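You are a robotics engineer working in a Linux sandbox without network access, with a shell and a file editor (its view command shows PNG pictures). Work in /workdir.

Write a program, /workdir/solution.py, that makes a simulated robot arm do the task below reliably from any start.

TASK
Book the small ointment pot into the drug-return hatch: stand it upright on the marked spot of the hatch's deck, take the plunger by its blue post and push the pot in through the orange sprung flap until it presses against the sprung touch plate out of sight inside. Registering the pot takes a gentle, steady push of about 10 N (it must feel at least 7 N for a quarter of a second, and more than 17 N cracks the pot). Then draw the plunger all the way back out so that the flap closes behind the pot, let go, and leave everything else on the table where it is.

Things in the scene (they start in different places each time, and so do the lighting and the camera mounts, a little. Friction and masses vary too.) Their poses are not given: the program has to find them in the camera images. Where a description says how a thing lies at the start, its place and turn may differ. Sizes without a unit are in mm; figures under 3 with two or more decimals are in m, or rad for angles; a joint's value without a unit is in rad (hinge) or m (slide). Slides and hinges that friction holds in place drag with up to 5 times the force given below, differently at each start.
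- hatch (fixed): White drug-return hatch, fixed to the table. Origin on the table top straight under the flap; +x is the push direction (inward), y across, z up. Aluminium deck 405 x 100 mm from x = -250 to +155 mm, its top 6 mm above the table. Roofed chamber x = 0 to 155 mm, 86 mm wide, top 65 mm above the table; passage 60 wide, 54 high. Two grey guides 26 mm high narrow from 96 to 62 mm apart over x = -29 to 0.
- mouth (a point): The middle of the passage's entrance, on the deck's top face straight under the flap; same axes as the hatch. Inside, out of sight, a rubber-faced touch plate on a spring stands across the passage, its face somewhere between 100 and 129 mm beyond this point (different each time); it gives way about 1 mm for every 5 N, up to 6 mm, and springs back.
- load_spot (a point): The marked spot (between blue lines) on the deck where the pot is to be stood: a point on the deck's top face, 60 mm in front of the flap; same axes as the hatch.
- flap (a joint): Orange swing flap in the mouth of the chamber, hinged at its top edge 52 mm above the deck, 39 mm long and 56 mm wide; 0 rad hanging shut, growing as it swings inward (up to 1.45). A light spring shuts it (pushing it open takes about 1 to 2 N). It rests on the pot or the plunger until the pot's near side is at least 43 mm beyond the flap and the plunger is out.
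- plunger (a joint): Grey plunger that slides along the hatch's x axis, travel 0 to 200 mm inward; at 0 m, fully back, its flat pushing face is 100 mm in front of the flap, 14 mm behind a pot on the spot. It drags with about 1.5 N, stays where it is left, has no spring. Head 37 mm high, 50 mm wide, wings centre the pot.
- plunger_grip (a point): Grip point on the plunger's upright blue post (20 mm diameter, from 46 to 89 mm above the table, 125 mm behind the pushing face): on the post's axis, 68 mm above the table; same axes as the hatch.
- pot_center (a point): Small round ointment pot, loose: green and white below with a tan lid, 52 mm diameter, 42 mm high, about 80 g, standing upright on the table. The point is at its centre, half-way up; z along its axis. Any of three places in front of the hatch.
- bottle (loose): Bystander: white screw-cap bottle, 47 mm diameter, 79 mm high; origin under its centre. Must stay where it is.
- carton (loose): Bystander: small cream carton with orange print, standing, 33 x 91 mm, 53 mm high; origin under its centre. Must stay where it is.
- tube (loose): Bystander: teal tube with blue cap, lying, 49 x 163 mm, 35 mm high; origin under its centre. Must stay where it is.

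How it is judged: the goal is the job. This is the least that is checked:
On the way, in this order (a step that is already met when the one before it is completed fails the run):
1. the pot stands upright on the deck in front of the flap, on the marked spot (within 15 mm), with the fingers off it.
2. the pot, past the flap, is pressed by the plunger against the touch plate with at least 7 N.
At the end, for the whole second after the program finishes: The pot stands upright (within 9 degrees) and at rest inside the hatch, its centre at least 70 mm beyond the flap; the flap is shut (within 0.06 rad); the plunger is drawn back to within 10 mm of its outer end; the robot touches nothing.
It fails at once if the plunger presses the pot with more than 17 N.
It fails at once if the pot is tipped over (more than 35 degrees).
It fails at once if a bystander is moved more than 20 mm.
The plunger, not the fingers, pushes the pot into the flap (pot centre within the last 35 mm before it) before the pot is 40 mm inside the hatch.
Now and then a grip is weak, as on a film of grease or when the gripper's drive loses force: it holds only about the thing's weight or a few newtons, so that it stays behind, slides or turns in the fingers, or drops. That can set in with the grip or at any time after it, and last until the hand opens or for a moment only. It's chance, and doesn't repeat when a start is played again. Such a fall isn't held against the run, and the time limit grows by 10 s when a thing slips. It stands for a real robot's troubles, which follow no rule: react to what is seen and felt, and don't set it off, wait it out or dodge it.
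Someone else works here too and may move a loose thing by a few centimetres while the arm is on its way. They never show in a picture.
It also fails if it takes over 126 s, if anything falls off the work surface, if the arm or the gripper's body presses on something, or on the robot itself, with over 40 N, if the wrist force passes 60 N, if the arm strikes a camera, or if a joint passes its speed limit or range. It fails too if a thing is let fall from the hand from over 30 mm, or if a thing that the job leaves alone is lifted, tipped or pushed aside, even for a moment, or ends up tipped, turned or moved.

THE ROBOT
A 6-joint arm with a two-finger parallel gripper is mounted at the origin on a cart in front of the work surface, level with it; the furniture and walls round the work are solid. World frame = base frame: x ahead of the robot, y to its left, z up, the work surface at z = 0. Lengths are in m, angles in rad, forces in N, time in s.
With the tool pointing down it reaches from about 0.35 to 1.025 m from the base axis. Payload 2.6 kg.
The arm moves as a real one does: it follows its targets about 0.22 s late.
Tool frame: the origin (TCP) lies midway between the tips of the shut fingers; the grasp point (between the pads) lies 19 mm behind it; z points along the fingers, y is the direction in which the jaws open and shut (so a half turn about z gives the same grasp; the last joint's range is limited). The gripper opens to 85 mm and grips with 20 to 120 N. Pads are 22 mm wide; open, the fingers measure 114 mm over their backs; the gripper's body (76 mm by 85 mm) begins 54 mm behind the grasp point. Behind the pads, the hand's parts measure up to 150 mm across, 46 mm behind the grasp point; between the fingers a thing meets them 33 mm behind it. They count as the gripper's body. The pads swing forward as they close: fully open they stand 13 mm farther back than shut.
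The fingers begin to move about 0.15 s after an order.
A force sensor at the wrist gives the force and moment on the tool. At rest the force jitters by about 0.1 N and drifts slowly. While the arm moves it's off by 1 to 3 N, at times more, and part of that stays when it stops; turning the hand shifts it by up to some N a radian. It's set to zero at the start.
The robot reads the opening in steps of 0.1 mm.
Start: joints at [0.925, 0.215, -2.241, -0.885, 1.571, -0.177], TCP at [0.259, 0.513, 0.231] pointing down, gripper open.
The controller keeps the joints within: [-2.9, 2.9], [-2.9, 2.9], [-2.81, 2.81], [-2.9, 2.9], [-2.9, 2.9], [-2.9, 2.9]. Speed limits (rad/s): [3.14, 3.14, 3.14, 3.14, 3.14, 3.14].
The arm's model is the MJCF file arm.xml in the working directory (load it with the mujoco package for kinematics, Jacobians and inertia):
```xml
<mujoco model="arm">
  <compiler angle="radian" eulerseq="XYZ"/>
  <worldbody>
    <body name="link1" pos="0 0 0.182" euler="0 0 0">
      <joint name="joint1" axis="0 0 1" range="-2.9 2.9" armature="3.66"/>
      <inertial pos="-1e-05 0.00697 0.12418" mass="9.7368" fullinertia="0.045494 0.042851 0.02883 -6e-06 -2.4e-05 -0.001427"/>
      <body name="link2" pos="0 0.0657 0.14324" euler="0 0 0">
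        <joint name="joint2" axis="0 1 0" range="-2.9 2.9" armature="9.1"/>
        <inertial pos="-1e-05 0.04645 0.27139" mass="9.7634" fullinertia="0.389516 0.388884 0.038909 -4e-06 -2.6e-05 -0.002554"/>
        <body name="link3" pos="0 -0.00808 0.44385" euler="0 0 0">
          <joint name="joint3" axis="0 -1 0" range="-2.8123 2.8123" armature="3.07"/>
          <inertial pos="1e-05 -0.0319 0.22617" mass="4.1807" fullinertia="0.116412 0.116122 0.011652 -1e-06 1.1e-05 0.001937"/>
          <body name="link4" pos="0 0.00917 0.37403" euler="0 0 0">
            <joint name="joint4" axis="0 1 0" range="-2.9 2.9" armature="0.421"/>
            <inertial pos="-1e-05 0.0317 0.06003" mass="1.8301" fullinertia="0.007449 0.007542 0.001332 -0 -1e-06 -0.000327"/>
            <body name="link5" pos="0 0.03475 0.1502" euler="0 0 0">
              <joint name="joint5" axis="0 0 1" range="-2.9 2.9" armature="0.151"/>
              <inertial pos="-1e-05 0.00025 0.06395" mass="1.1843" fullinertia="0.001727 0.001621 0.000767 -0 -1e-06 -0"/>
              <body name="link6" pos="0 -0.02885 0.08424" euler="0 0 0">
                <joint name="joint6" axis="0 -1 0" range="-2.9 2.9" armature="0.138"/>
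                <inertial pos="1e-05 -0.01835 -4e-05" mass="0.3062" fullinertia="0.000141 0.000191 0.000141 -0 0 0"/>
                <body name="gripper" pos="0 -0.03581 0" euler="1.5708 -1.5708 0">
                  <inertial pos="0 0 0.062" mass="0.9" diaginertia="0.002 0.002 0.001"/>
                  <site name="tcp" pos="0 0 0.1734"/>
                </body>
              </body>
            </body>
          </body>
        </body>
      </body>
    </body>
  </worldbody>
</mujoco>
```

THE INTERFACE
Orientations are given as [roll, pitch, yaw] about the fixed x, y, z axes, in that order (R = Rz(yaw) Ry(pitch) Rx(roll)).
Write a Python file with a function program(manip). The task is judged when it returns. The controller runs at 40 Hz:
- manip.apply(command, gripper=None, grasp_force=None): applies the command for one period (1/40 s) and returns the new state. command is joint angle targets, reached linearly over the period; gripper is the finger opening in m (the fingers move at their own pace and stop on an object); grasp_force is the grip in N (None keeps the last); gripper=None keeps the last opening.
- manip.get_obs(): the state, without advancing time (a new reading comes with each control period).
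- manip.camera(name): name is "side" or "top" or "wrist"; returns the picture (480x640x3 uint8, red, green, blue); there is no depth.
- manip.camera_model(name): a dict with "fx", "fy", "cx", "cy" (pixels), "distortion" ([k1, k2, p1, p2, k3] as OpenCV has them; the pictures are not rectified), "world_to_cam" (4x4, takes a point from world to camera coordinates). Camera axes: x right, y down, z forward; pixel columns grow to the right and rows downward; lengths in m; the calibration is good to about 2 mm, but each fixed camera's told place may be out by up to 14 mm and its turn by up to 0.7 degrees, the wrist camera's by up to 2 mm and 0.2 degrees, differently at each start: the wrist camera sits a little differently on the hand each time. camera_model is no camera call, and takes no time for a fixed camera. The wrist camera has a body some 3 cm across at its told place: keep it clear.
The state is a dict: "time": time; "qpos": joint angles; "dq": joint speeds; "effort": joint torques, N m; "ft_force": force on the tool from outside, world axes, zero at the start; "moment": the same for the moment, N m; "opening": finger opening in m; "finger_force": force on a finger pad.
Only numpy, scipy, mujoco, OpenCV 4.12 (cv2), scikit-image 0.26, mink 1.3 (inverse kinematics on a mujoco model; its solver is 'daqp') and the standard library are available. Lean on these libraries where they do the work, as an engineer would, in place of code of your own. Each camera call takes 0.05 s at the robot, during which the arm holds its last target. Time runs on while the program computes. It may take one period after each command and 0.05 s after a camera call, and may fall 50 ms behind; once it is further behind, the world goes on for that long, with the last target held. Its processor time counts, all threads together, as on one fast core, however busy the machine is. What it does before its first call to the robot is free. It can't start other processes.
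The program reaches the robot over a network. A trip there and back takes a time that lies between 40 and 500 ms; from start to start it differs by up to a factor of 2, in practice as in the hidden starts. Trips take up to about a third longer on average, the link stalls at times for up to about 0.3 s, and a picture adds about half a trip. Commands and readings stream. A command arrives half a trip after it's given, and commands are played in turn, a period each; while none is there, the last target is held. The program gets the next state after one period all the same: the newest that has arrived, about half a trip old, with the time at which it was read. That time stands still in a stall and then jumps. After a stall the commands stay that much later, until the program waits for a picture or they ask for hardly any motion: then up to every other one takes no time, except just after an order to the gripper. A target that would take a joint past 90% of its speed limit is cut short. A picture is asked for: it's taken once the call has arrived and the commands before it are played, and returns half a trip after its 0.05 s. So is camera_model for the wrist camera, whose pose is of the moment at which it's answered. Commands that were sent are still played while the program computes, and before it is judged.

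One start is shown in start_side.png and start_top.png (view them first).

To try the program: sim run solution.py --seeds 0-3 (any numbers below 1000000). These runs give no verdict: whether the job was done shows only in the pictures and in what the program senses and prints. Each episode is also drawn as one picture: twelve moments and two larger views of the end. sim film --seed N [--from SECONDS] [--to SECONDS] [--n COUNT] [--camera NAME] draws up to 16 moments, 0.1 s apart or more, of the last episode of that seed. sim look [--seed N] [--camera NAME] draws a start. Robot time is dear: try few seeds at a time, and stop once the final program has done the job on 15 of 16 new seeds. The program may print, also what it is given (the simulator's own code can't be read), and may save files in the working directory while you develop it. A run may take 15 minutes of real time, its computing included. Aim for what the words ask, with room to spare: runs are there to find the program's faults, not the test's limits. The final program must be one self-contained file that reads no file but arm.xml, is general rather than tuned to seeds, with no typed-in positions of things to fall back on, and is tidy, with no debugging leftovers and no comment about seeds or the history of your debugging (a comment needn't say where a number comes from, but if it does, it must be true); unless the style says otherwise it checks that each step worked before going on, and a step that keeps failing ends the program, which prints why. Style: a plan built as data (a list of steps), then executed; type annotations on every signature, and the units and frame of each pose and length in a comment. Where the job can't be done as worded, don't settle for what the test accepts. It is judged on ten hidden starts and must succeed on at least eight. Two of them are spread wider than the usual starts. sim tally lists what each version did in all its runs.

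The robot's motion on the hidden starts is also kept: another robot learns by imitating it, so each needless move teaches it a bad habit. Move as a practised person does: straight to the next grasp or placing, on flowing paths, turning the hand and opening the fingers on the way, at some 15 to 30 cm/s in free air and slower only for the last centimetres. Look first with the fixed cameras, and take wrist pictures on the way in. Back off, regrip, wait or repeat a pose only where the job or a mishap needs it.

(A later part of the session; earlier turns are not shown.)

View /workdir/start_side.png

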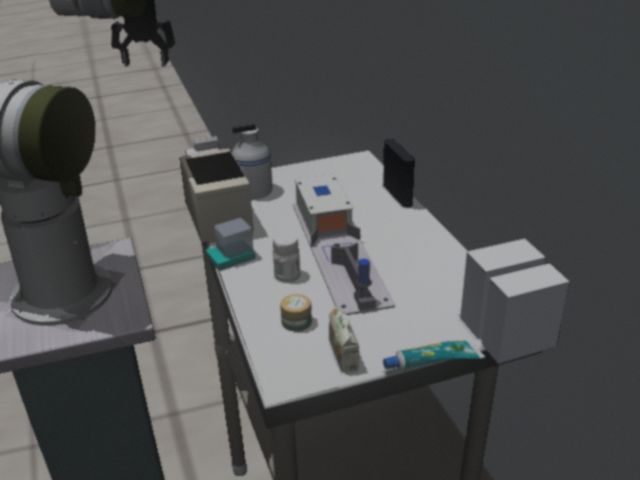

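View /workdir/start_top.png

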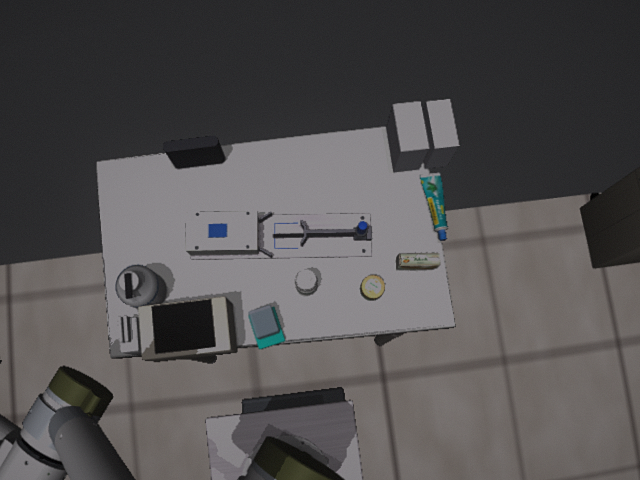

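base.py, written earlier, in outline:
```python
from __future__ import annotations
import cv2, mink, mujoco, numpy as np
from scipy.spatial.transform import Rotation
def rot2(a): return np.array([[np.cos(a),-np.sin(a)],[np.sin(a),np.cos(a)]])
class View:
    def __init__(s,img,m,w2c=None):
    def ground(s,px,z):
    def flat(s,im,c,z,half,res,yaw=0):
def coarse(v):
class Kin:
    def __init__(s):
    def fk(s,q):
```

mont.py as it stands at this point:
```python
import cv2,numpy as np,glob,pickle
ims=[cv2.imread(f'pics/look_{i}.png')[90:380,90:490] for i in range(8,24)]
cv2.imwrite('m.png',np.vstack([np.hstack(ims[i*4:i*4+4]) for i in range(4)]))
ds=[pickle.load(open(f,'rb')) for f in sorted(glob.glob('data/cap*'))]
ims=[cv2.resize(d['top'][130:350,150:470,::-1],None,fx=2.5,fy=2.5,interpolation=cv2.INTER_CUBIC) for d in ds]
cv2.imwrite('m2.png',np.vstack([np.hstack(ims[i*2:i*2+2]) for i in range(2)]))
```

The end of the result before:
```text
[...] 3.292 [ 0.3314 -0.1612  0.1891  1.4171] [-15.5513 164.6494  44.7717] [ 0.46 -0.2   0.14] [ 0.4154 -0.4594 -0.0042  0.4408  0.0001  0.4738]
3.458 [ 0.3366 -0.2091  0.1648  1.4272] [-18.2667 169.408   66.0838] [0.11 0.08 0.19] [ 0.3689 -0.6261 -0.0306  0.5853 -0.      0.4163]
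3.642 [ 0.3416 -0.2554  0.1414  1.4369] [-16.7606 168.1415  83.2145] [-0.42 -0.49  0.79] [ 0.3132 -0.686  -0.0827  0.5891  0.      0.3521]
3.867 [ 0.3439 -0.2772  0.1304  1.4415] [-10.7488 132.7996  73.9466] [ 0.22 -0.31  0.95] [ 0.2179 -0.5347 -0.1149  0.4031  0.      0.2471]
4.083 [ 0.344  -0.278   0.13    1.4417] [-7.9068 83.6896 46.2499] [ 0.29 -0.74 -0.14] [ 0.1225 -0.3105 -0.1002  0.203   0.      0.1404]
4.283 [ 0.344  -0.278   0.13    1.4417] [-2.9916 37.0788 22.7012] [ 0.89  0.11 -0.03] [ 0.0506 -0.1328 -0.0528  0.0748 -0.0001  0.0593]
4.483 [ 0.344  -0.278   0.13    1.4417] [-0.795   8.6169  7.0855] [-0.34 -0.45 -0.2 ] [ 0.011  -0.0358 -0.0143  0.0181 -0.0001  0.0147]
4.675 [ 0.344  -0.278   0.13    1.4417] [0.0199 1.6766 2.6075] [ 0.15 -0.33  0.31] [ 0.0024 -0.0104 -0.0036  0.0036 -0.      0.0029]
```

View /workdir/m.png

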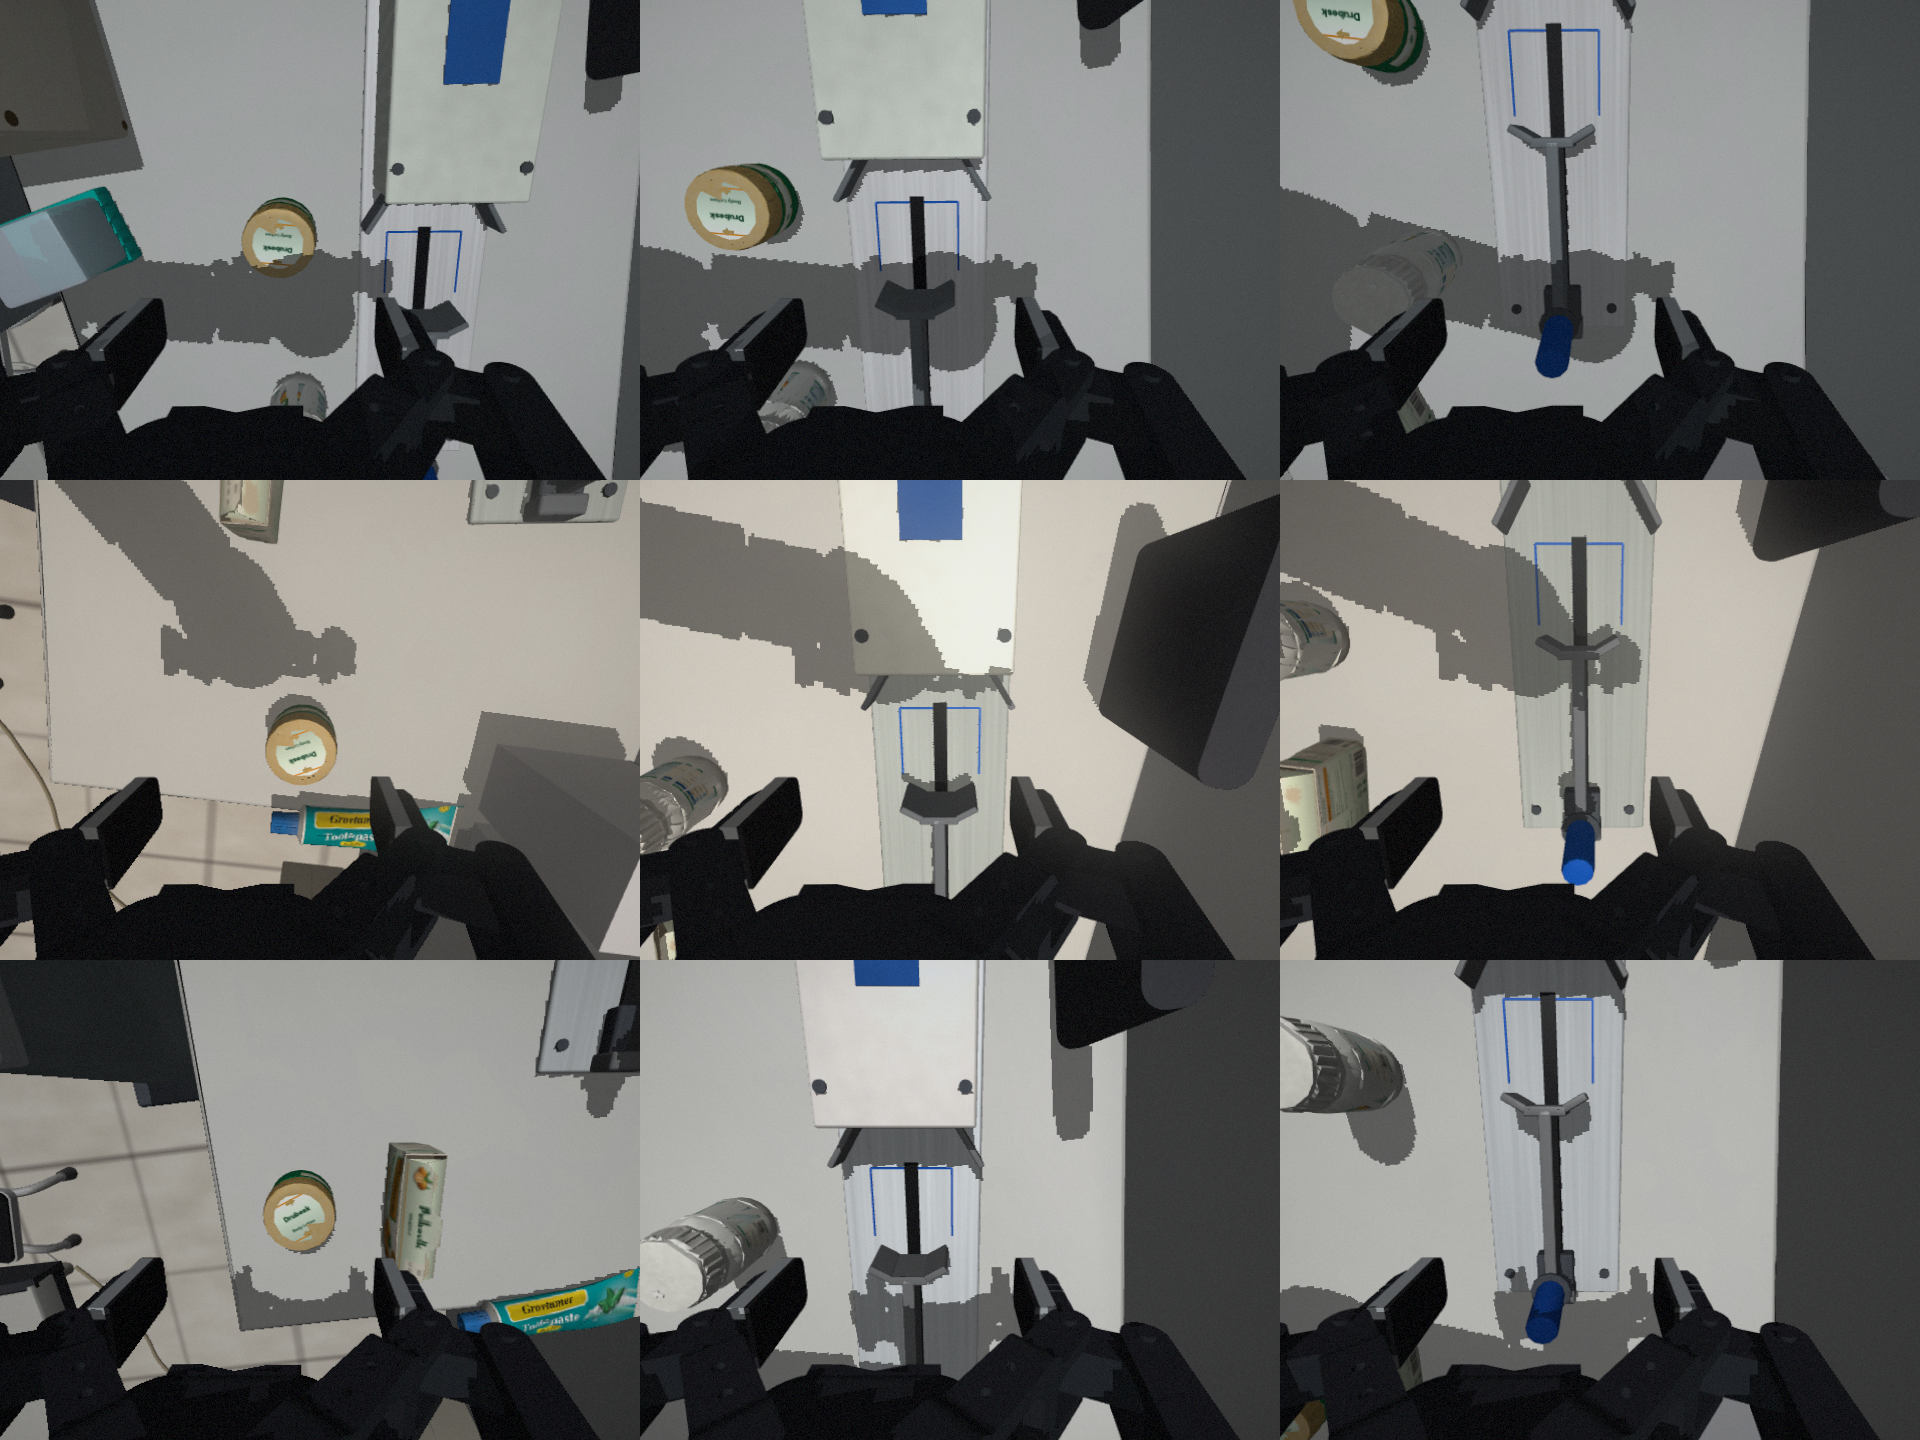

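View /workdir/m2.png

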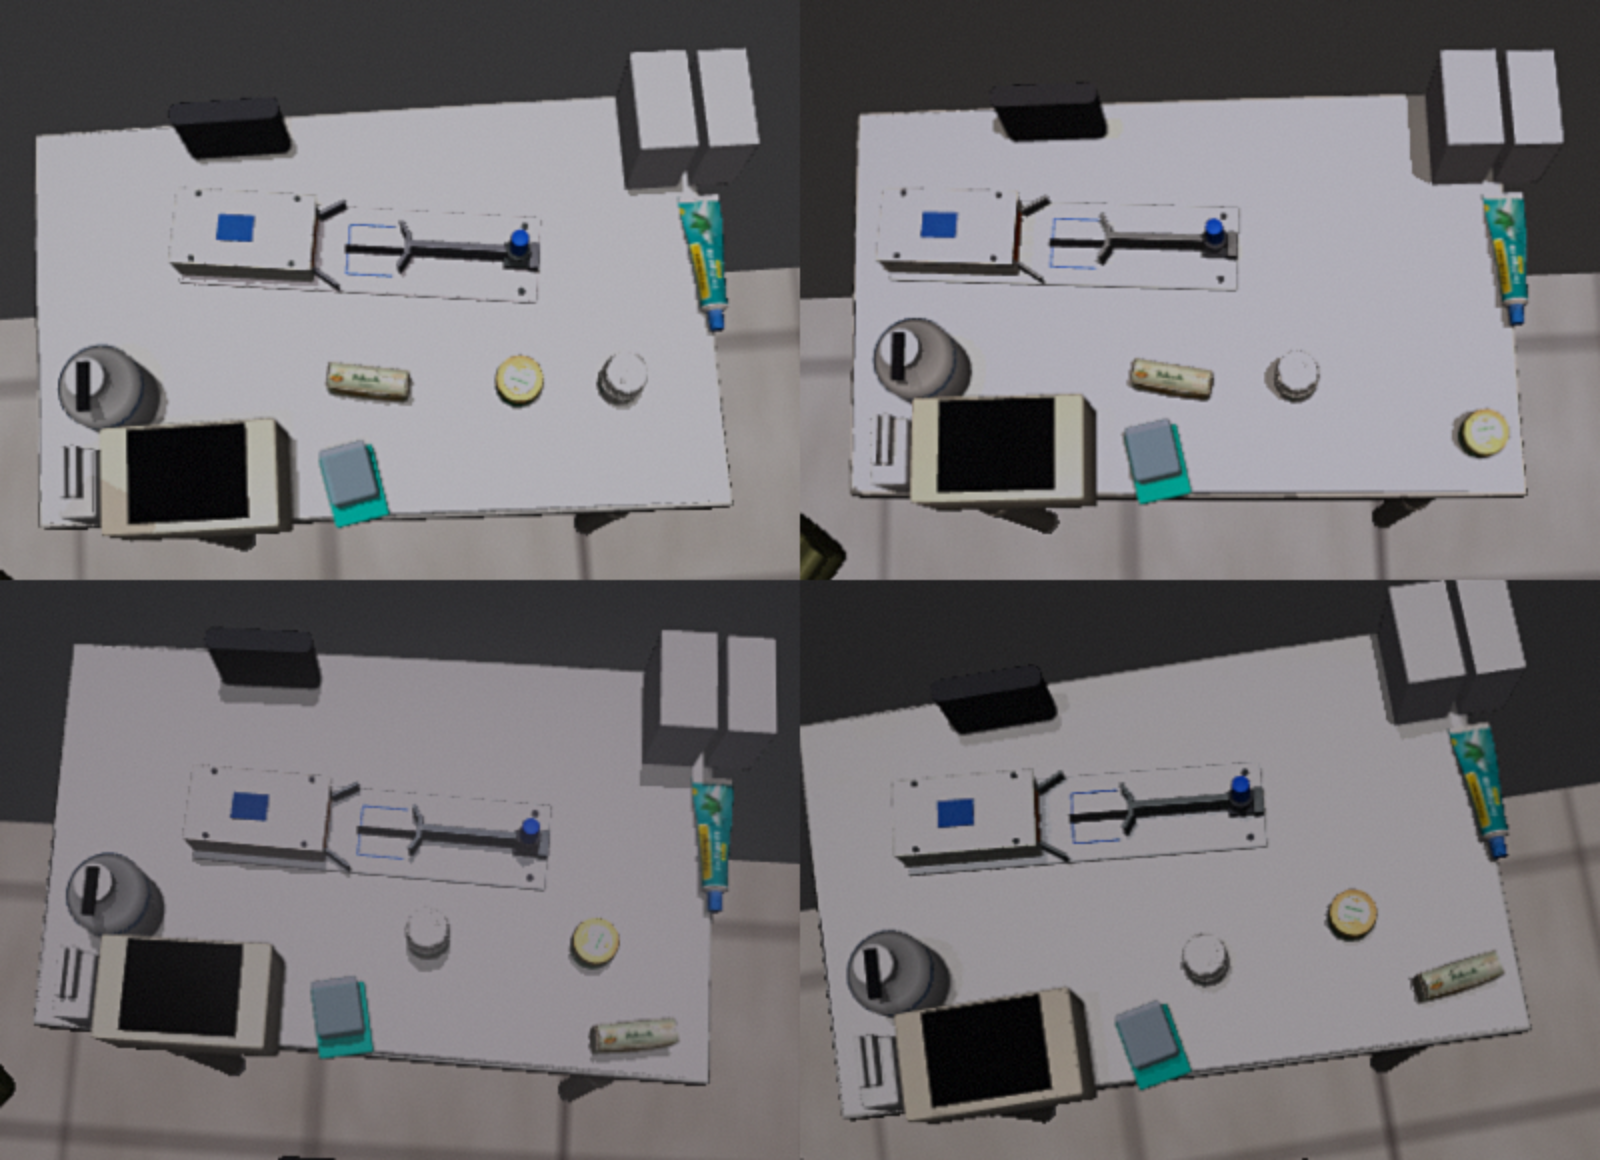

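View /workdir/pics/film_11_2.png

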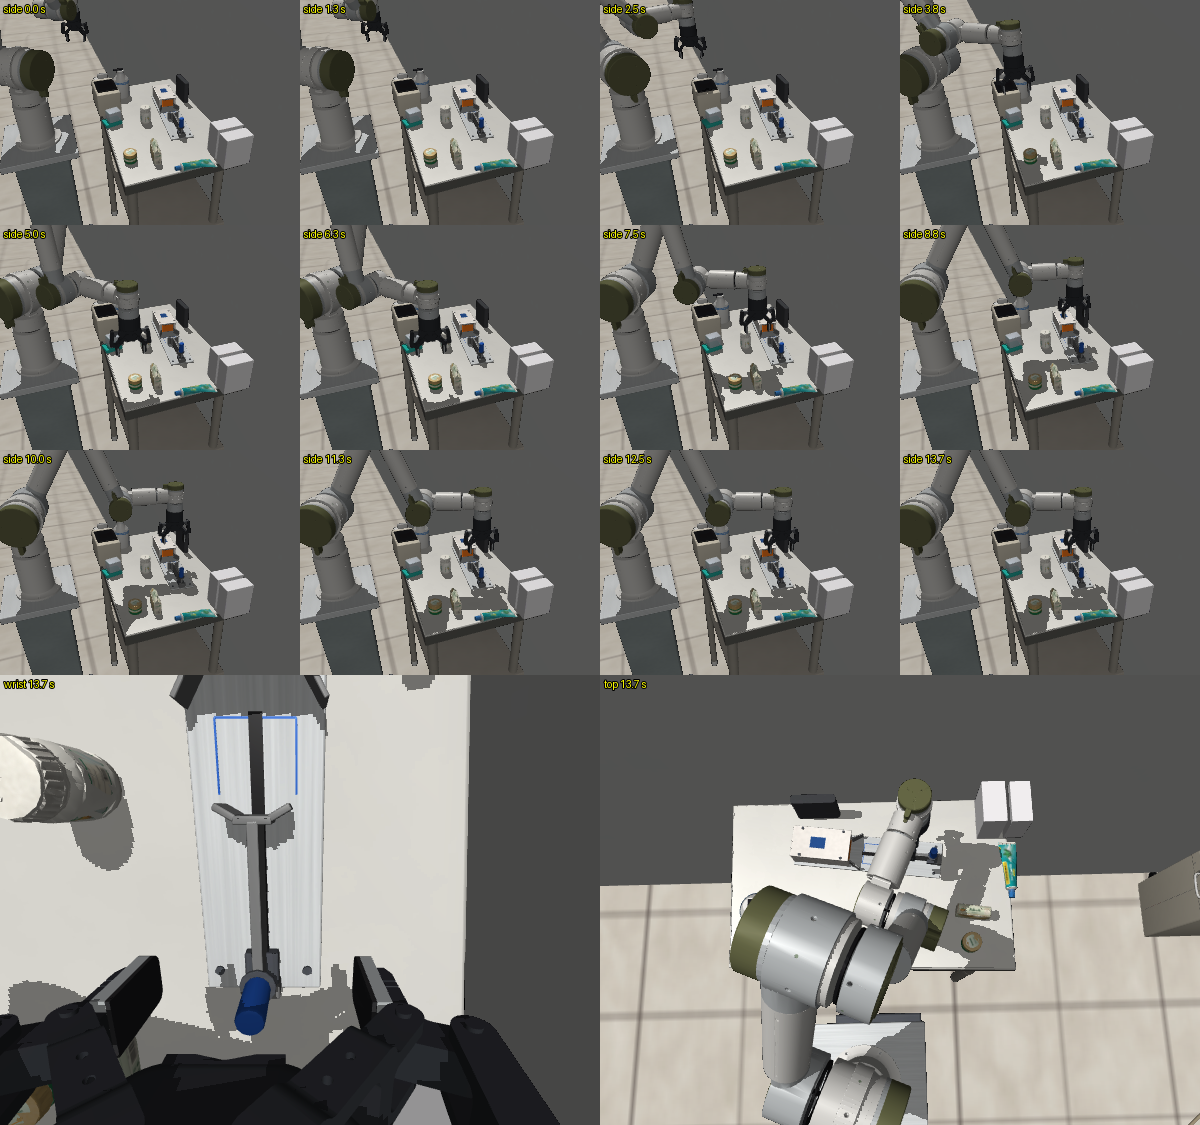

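```bash
cd /workdir; cat > t5.py <<'E'
from base import *
import glob,pickle
from scipy import signal,optimize
np.set_printoptions(precision=4,suppress=True,linewidth=160)
k=Kin(); o=[]
for f in sorted(glob.glob('data/ex*')):
    d=pickle.load(open(f,'rb')); log=d['log']
    t=np.array([l[2]['time'] for l in log]); br=np.where(np.diff(t)>.4)[0]+1
    seg=log[br[0]:br[1]]
    u=np.array([l[1][2] for l in seg]); y=np.array([l[2]['qpos'][2] for l in seg]); tt=np.array([l[2]['time'] for l in seg]); tt-=tt[0]
    T=np.arange(len(u))*DT
    def r(p,order):
        den=[p[1]*p[2],p[1]+p[2],1] if order==2 else [p[1]**2,2*p[2]*p[1],1]
        _,yy,_=signal.lsim(([1],den),u-u[0],T); return np.interp(tt-p[0],T,yy)+u[0]-y
    for order,x0 in((2,[.3,.1,.05]),(3,[.3,.1,1])):
        s=optimize.least_squares(r,x0,args=(order,)); print(order,s.x,np.abs(s.fun).max(),np.ptp(u))
    v=View(d['top'],d['top_m']); L,P,pot,_=coarse(v); yaw=np.arctan2(*(L-P)[::-1]); uu=(L-P)/np.linalg.norm(L-P)
    im,m,ob=d['pics'][1]; w=View(im,m); row=[w.flat(im,P+uu*.165,z,.08,.0004,yaw)[0] for z in(.006,.043,.065)]
    im,m,ob=d['pics'][2]; w=View(im,m); row+=[w.flat(im,P+uu*.165,.006,.08,.0004,yaw)[0],w.flat(im,P,.089,.08,.0004,yaw)[0]]
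    o.append(np.hstack(row))
cv2.imwrite('m.png',np.vstack(o)[...,::-1])
E
python t5.py
```

View /workdir/m.png

```text
2 [0.3196 0.0883 0.0883] 0.002102237443956767 0.2947896721780343
3 [0.3095 0.0983 0.9455] 0.001608854247777014 0.2947896721780343
2 [0.4167 0.1306 0.0151] 0.004231195028092216 0.12392101692066682
3 [0.4167 0.046  1.5817] 0.004266072678575039 0.12392101692066682
2 [0.4864 0.1033 0.1033] 0.00509839547780544 0.4748608700342767
3 [0.4782 0.1126 0.9522] 0.005125362630655772 0.4748608700342767
```

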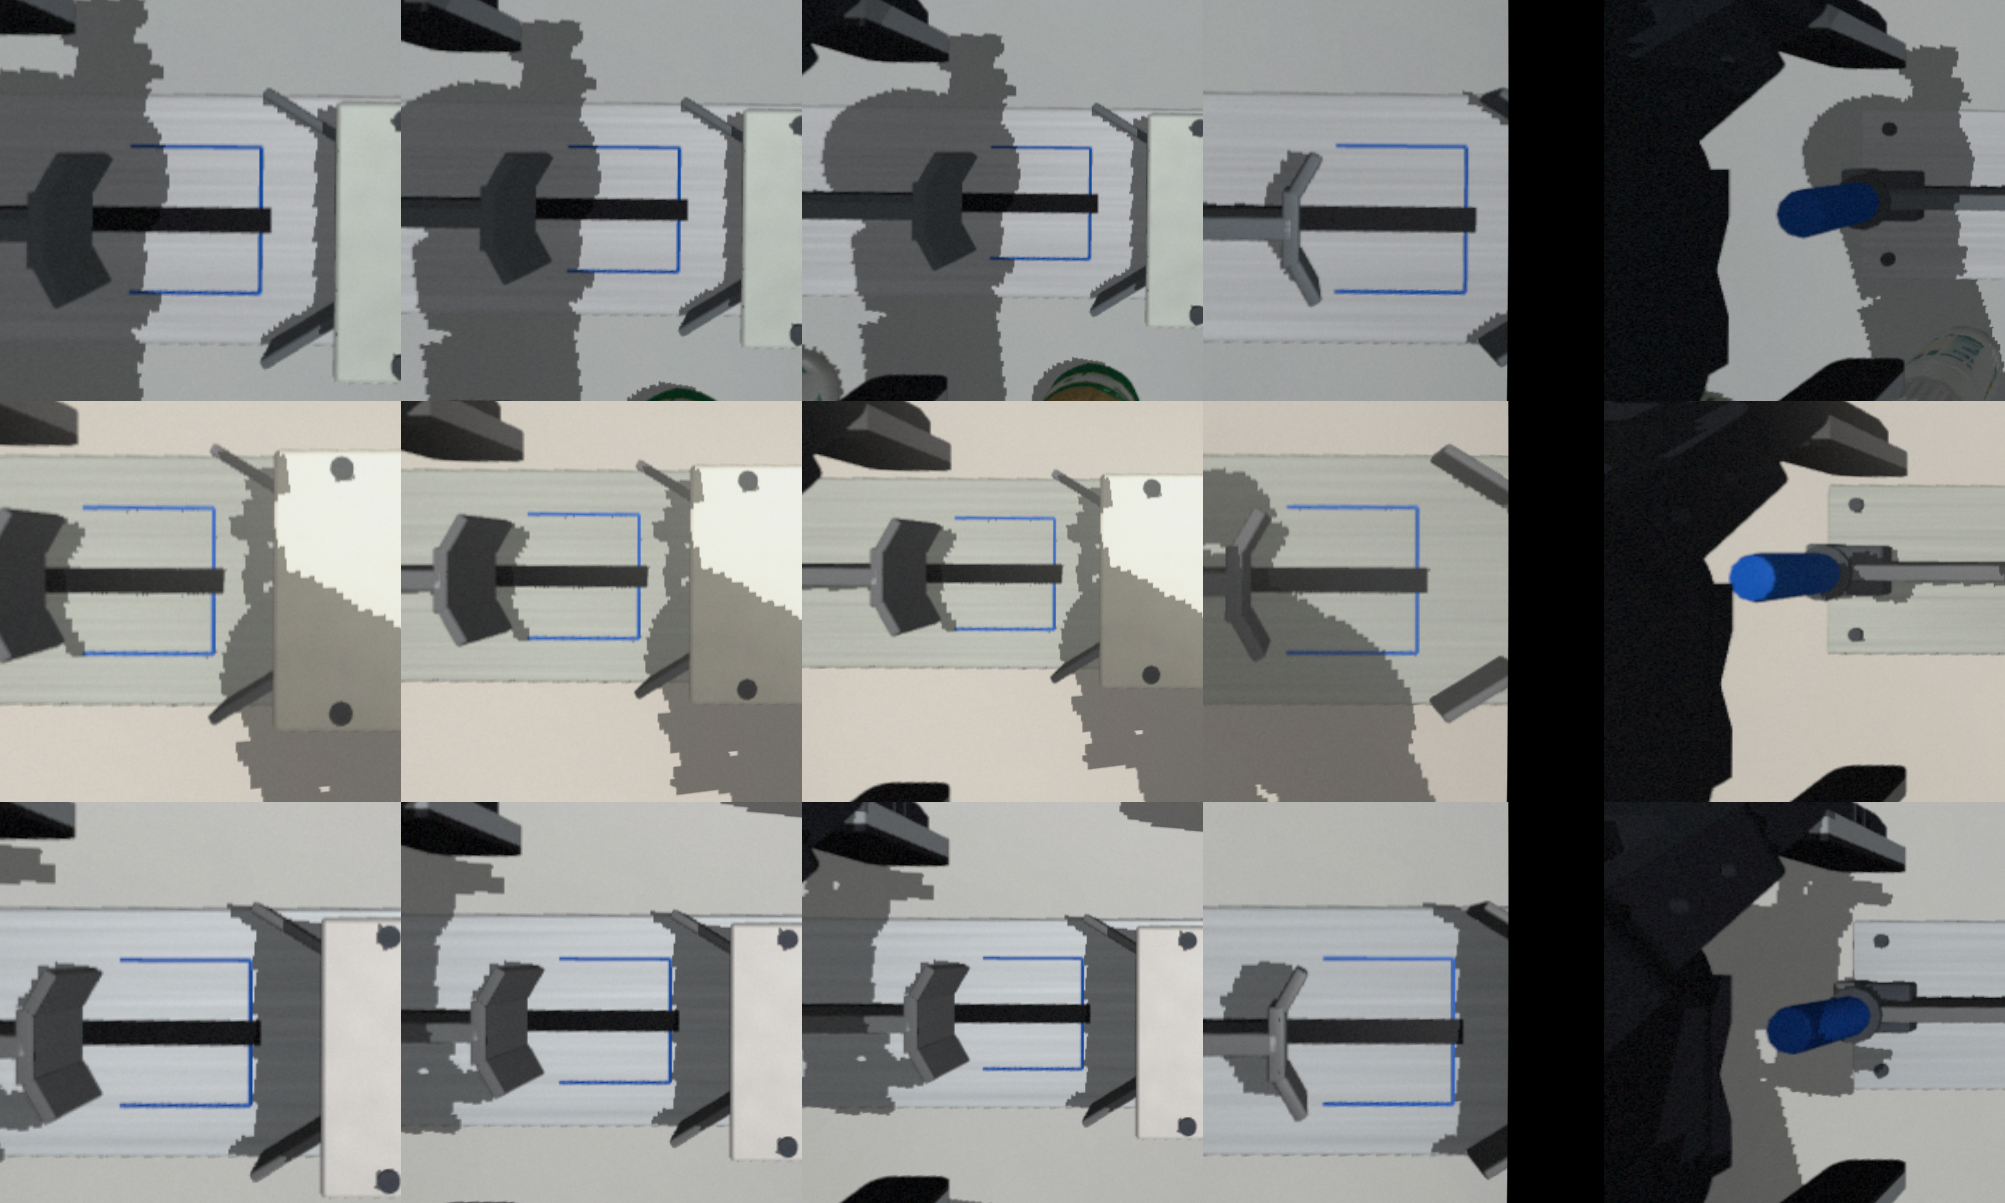

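```bash
cd /workdir; mkdir -p looks; for s in $(seq 24 83); do p=$(sim look --seed $s --camera top | sed 's/picture: //'); cp $p looks/$s.png; done; for i in $(seq 8 23); do cp pics/look_$i.png looks/$i.png; done
cat > mont.py <<'E'
import cv2,numpy as np
ims=[cv2.putText(cv2.imread(f'looks/{i}.png')[110:360,130:480].copy(),str(i),(5,20),0,.6,(0,0,255),2) for i in range(24,84)]
cv2.imwrite('m.png',np.vstack([np.hstack(ims[i*5:i*5+5]) for i in range(6)]))
cv2.imwrite('m2.png',np.vstack([np.hstack(ims[i*5:i*5+5]) for i in range(6,12)]))
E
python mont.py
```

View /workdir/m.png

View /workdir/m2.png

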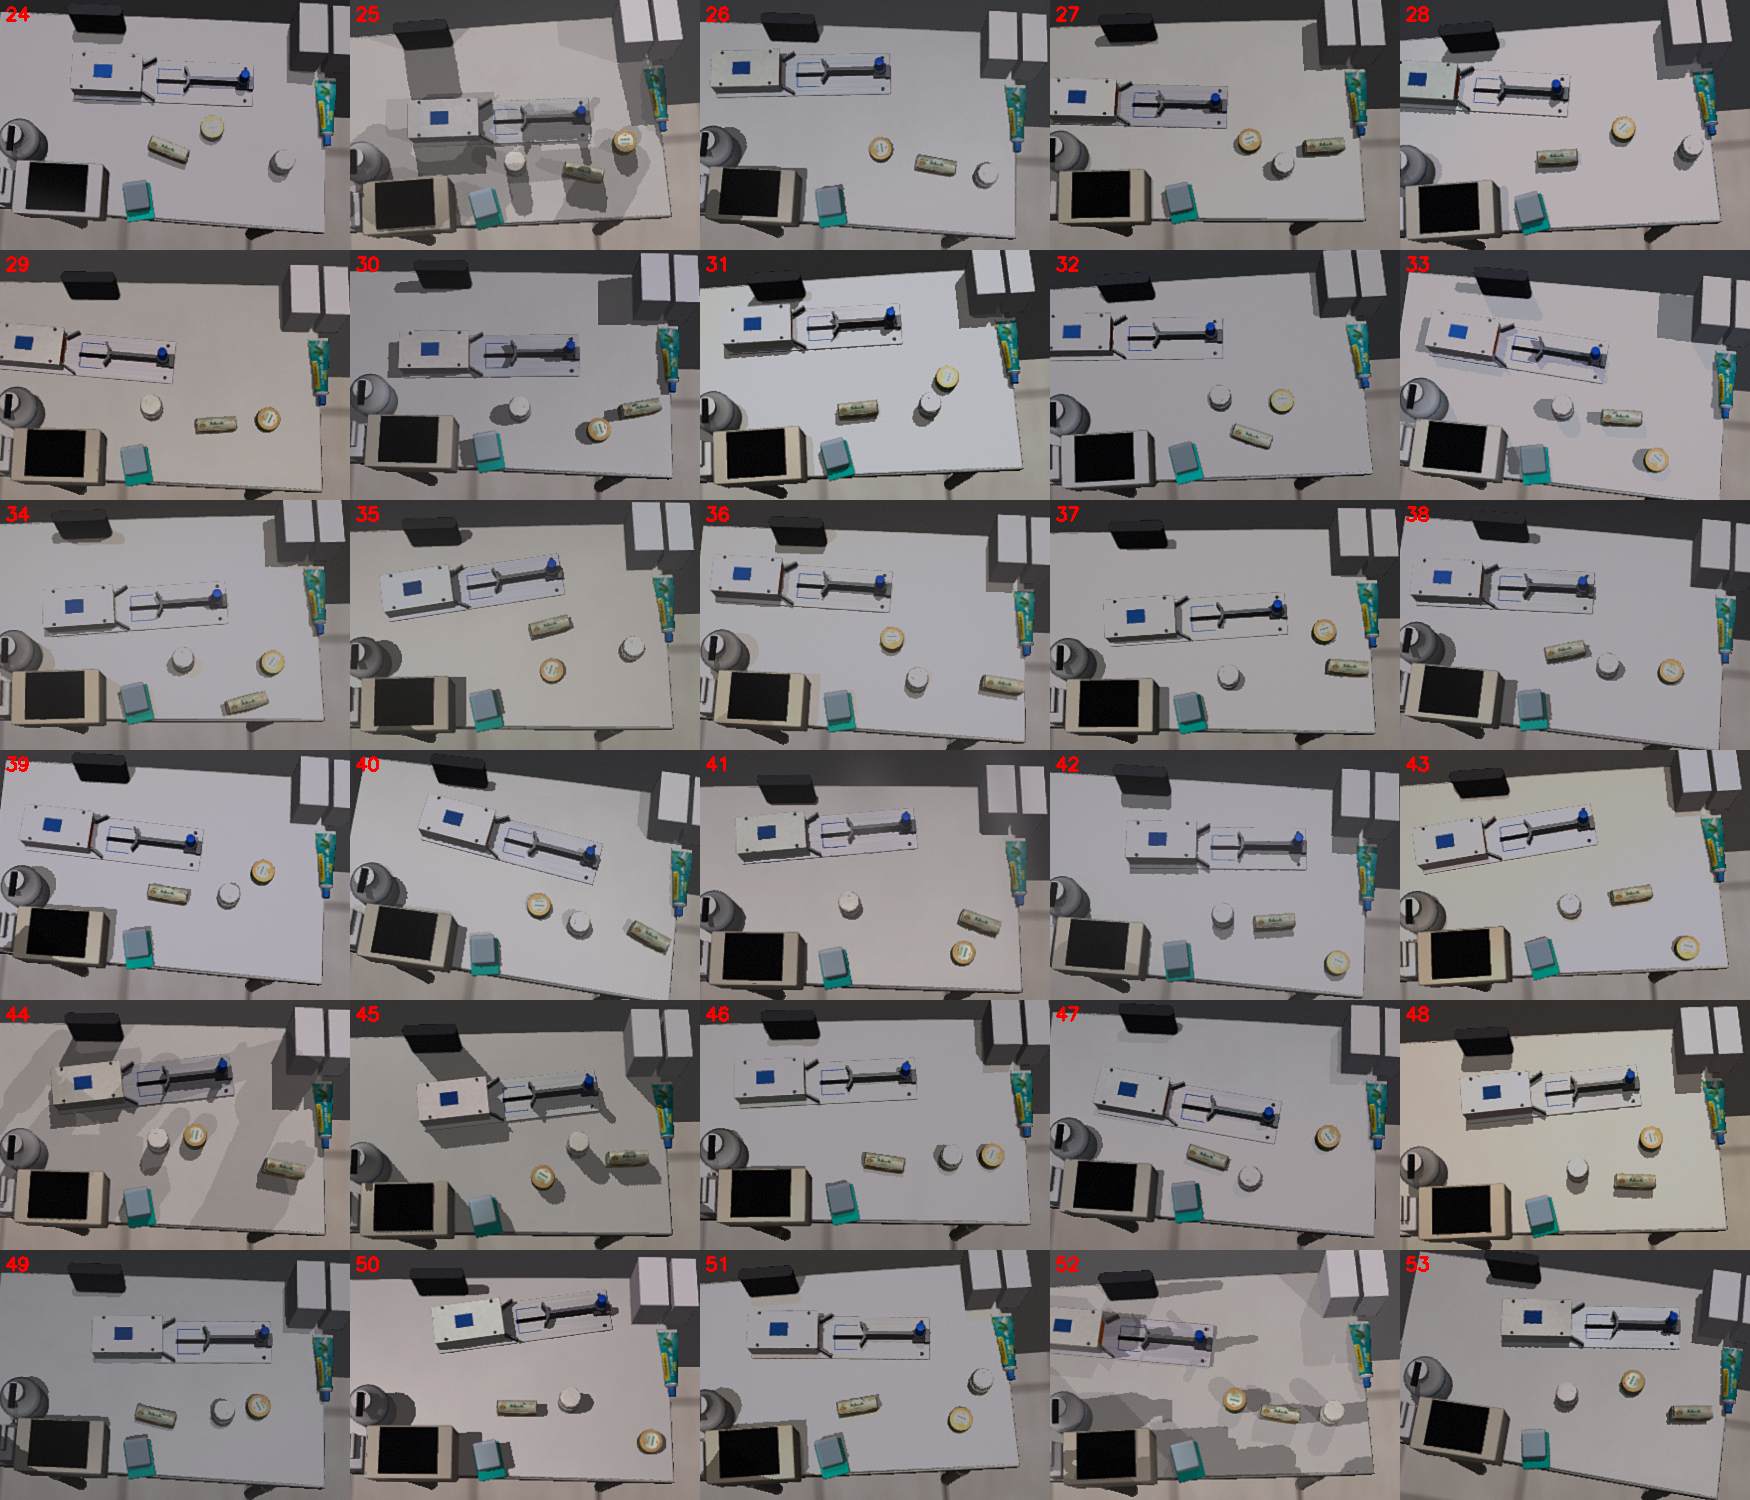

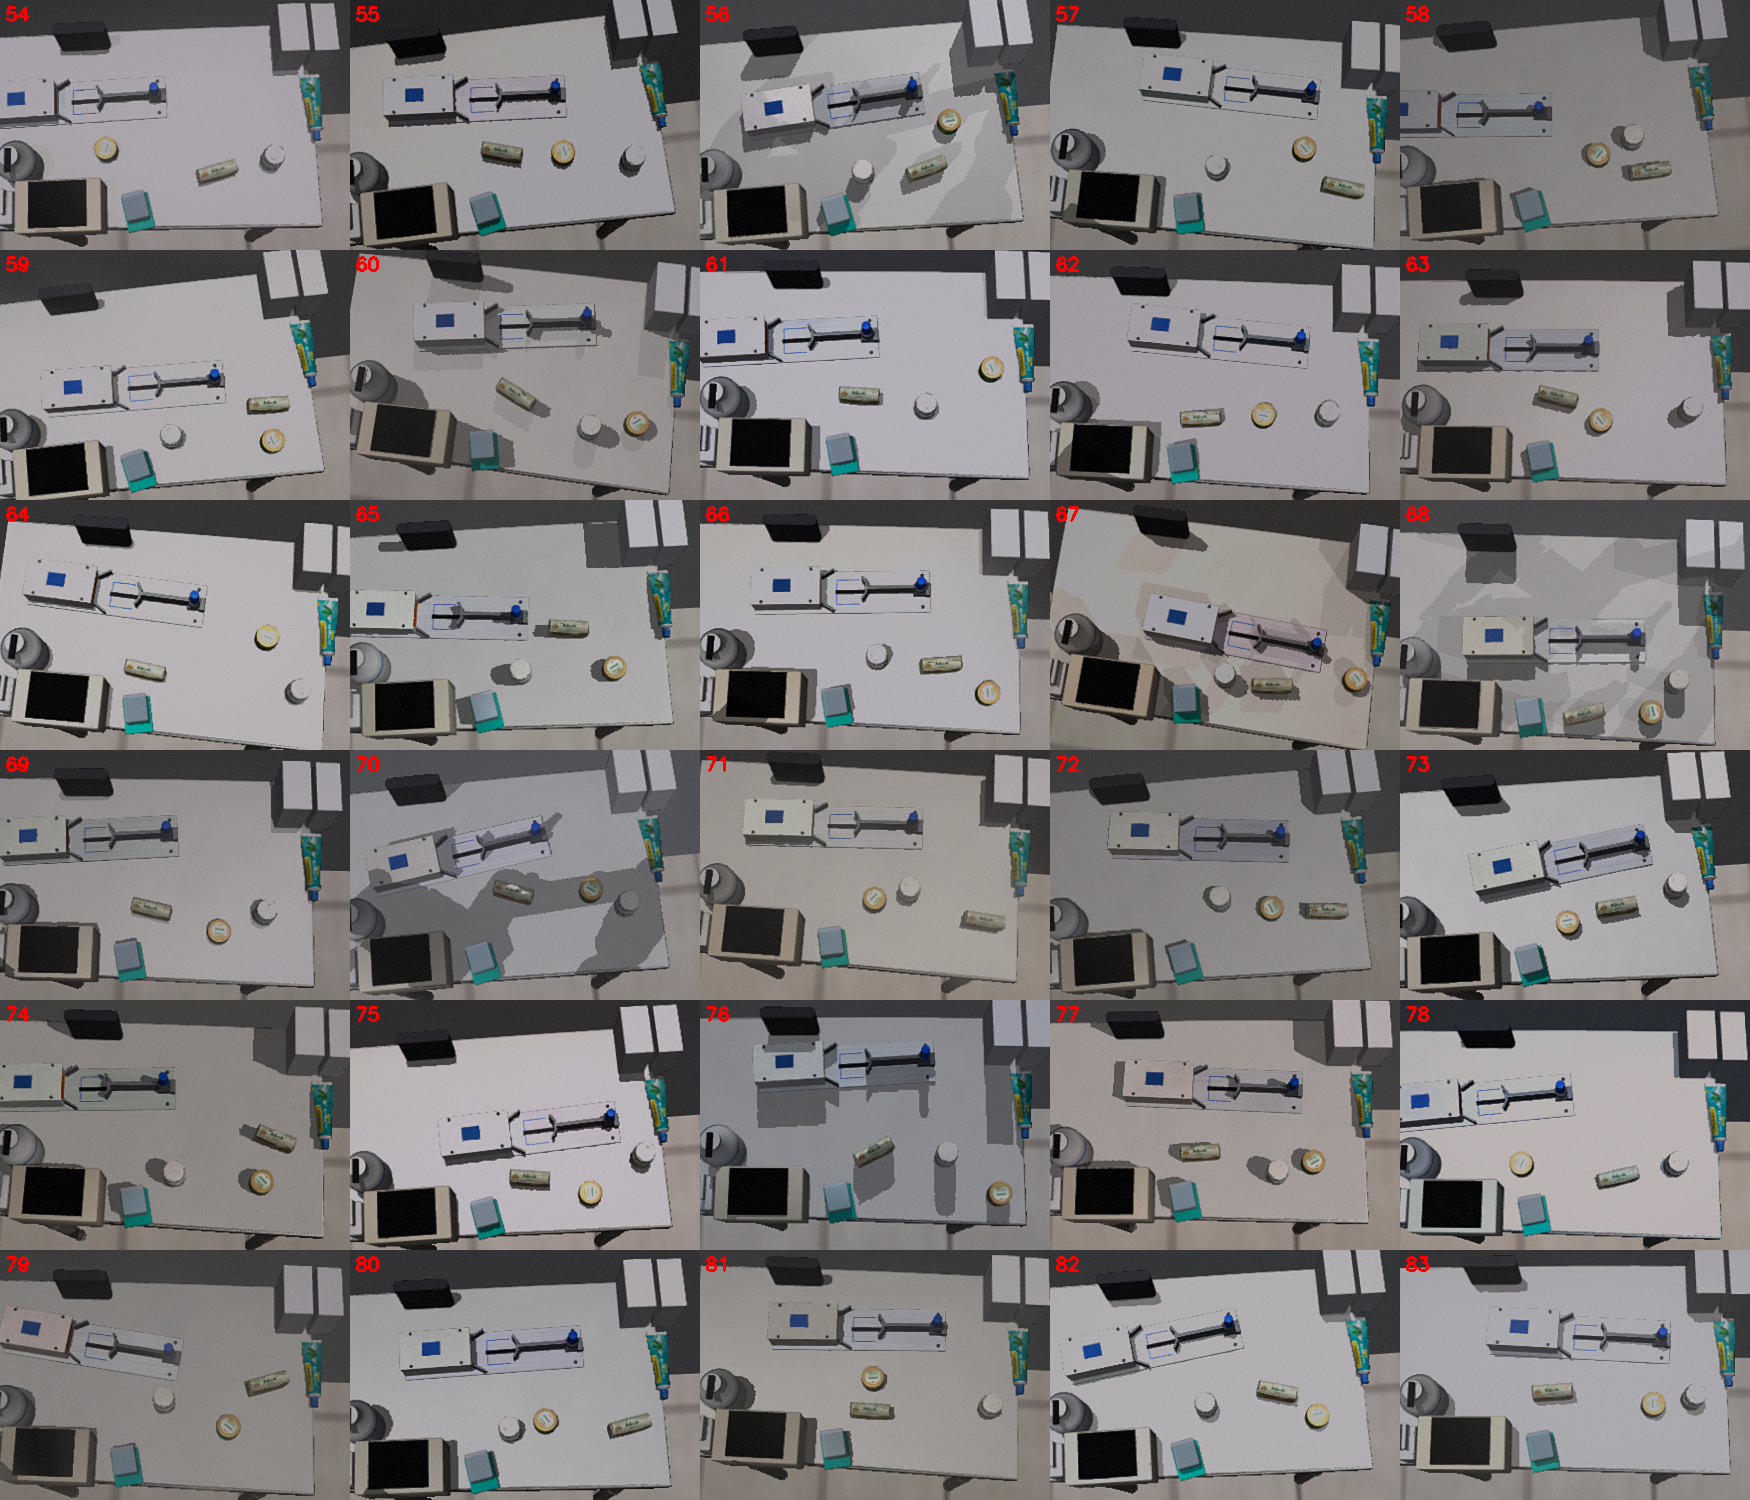

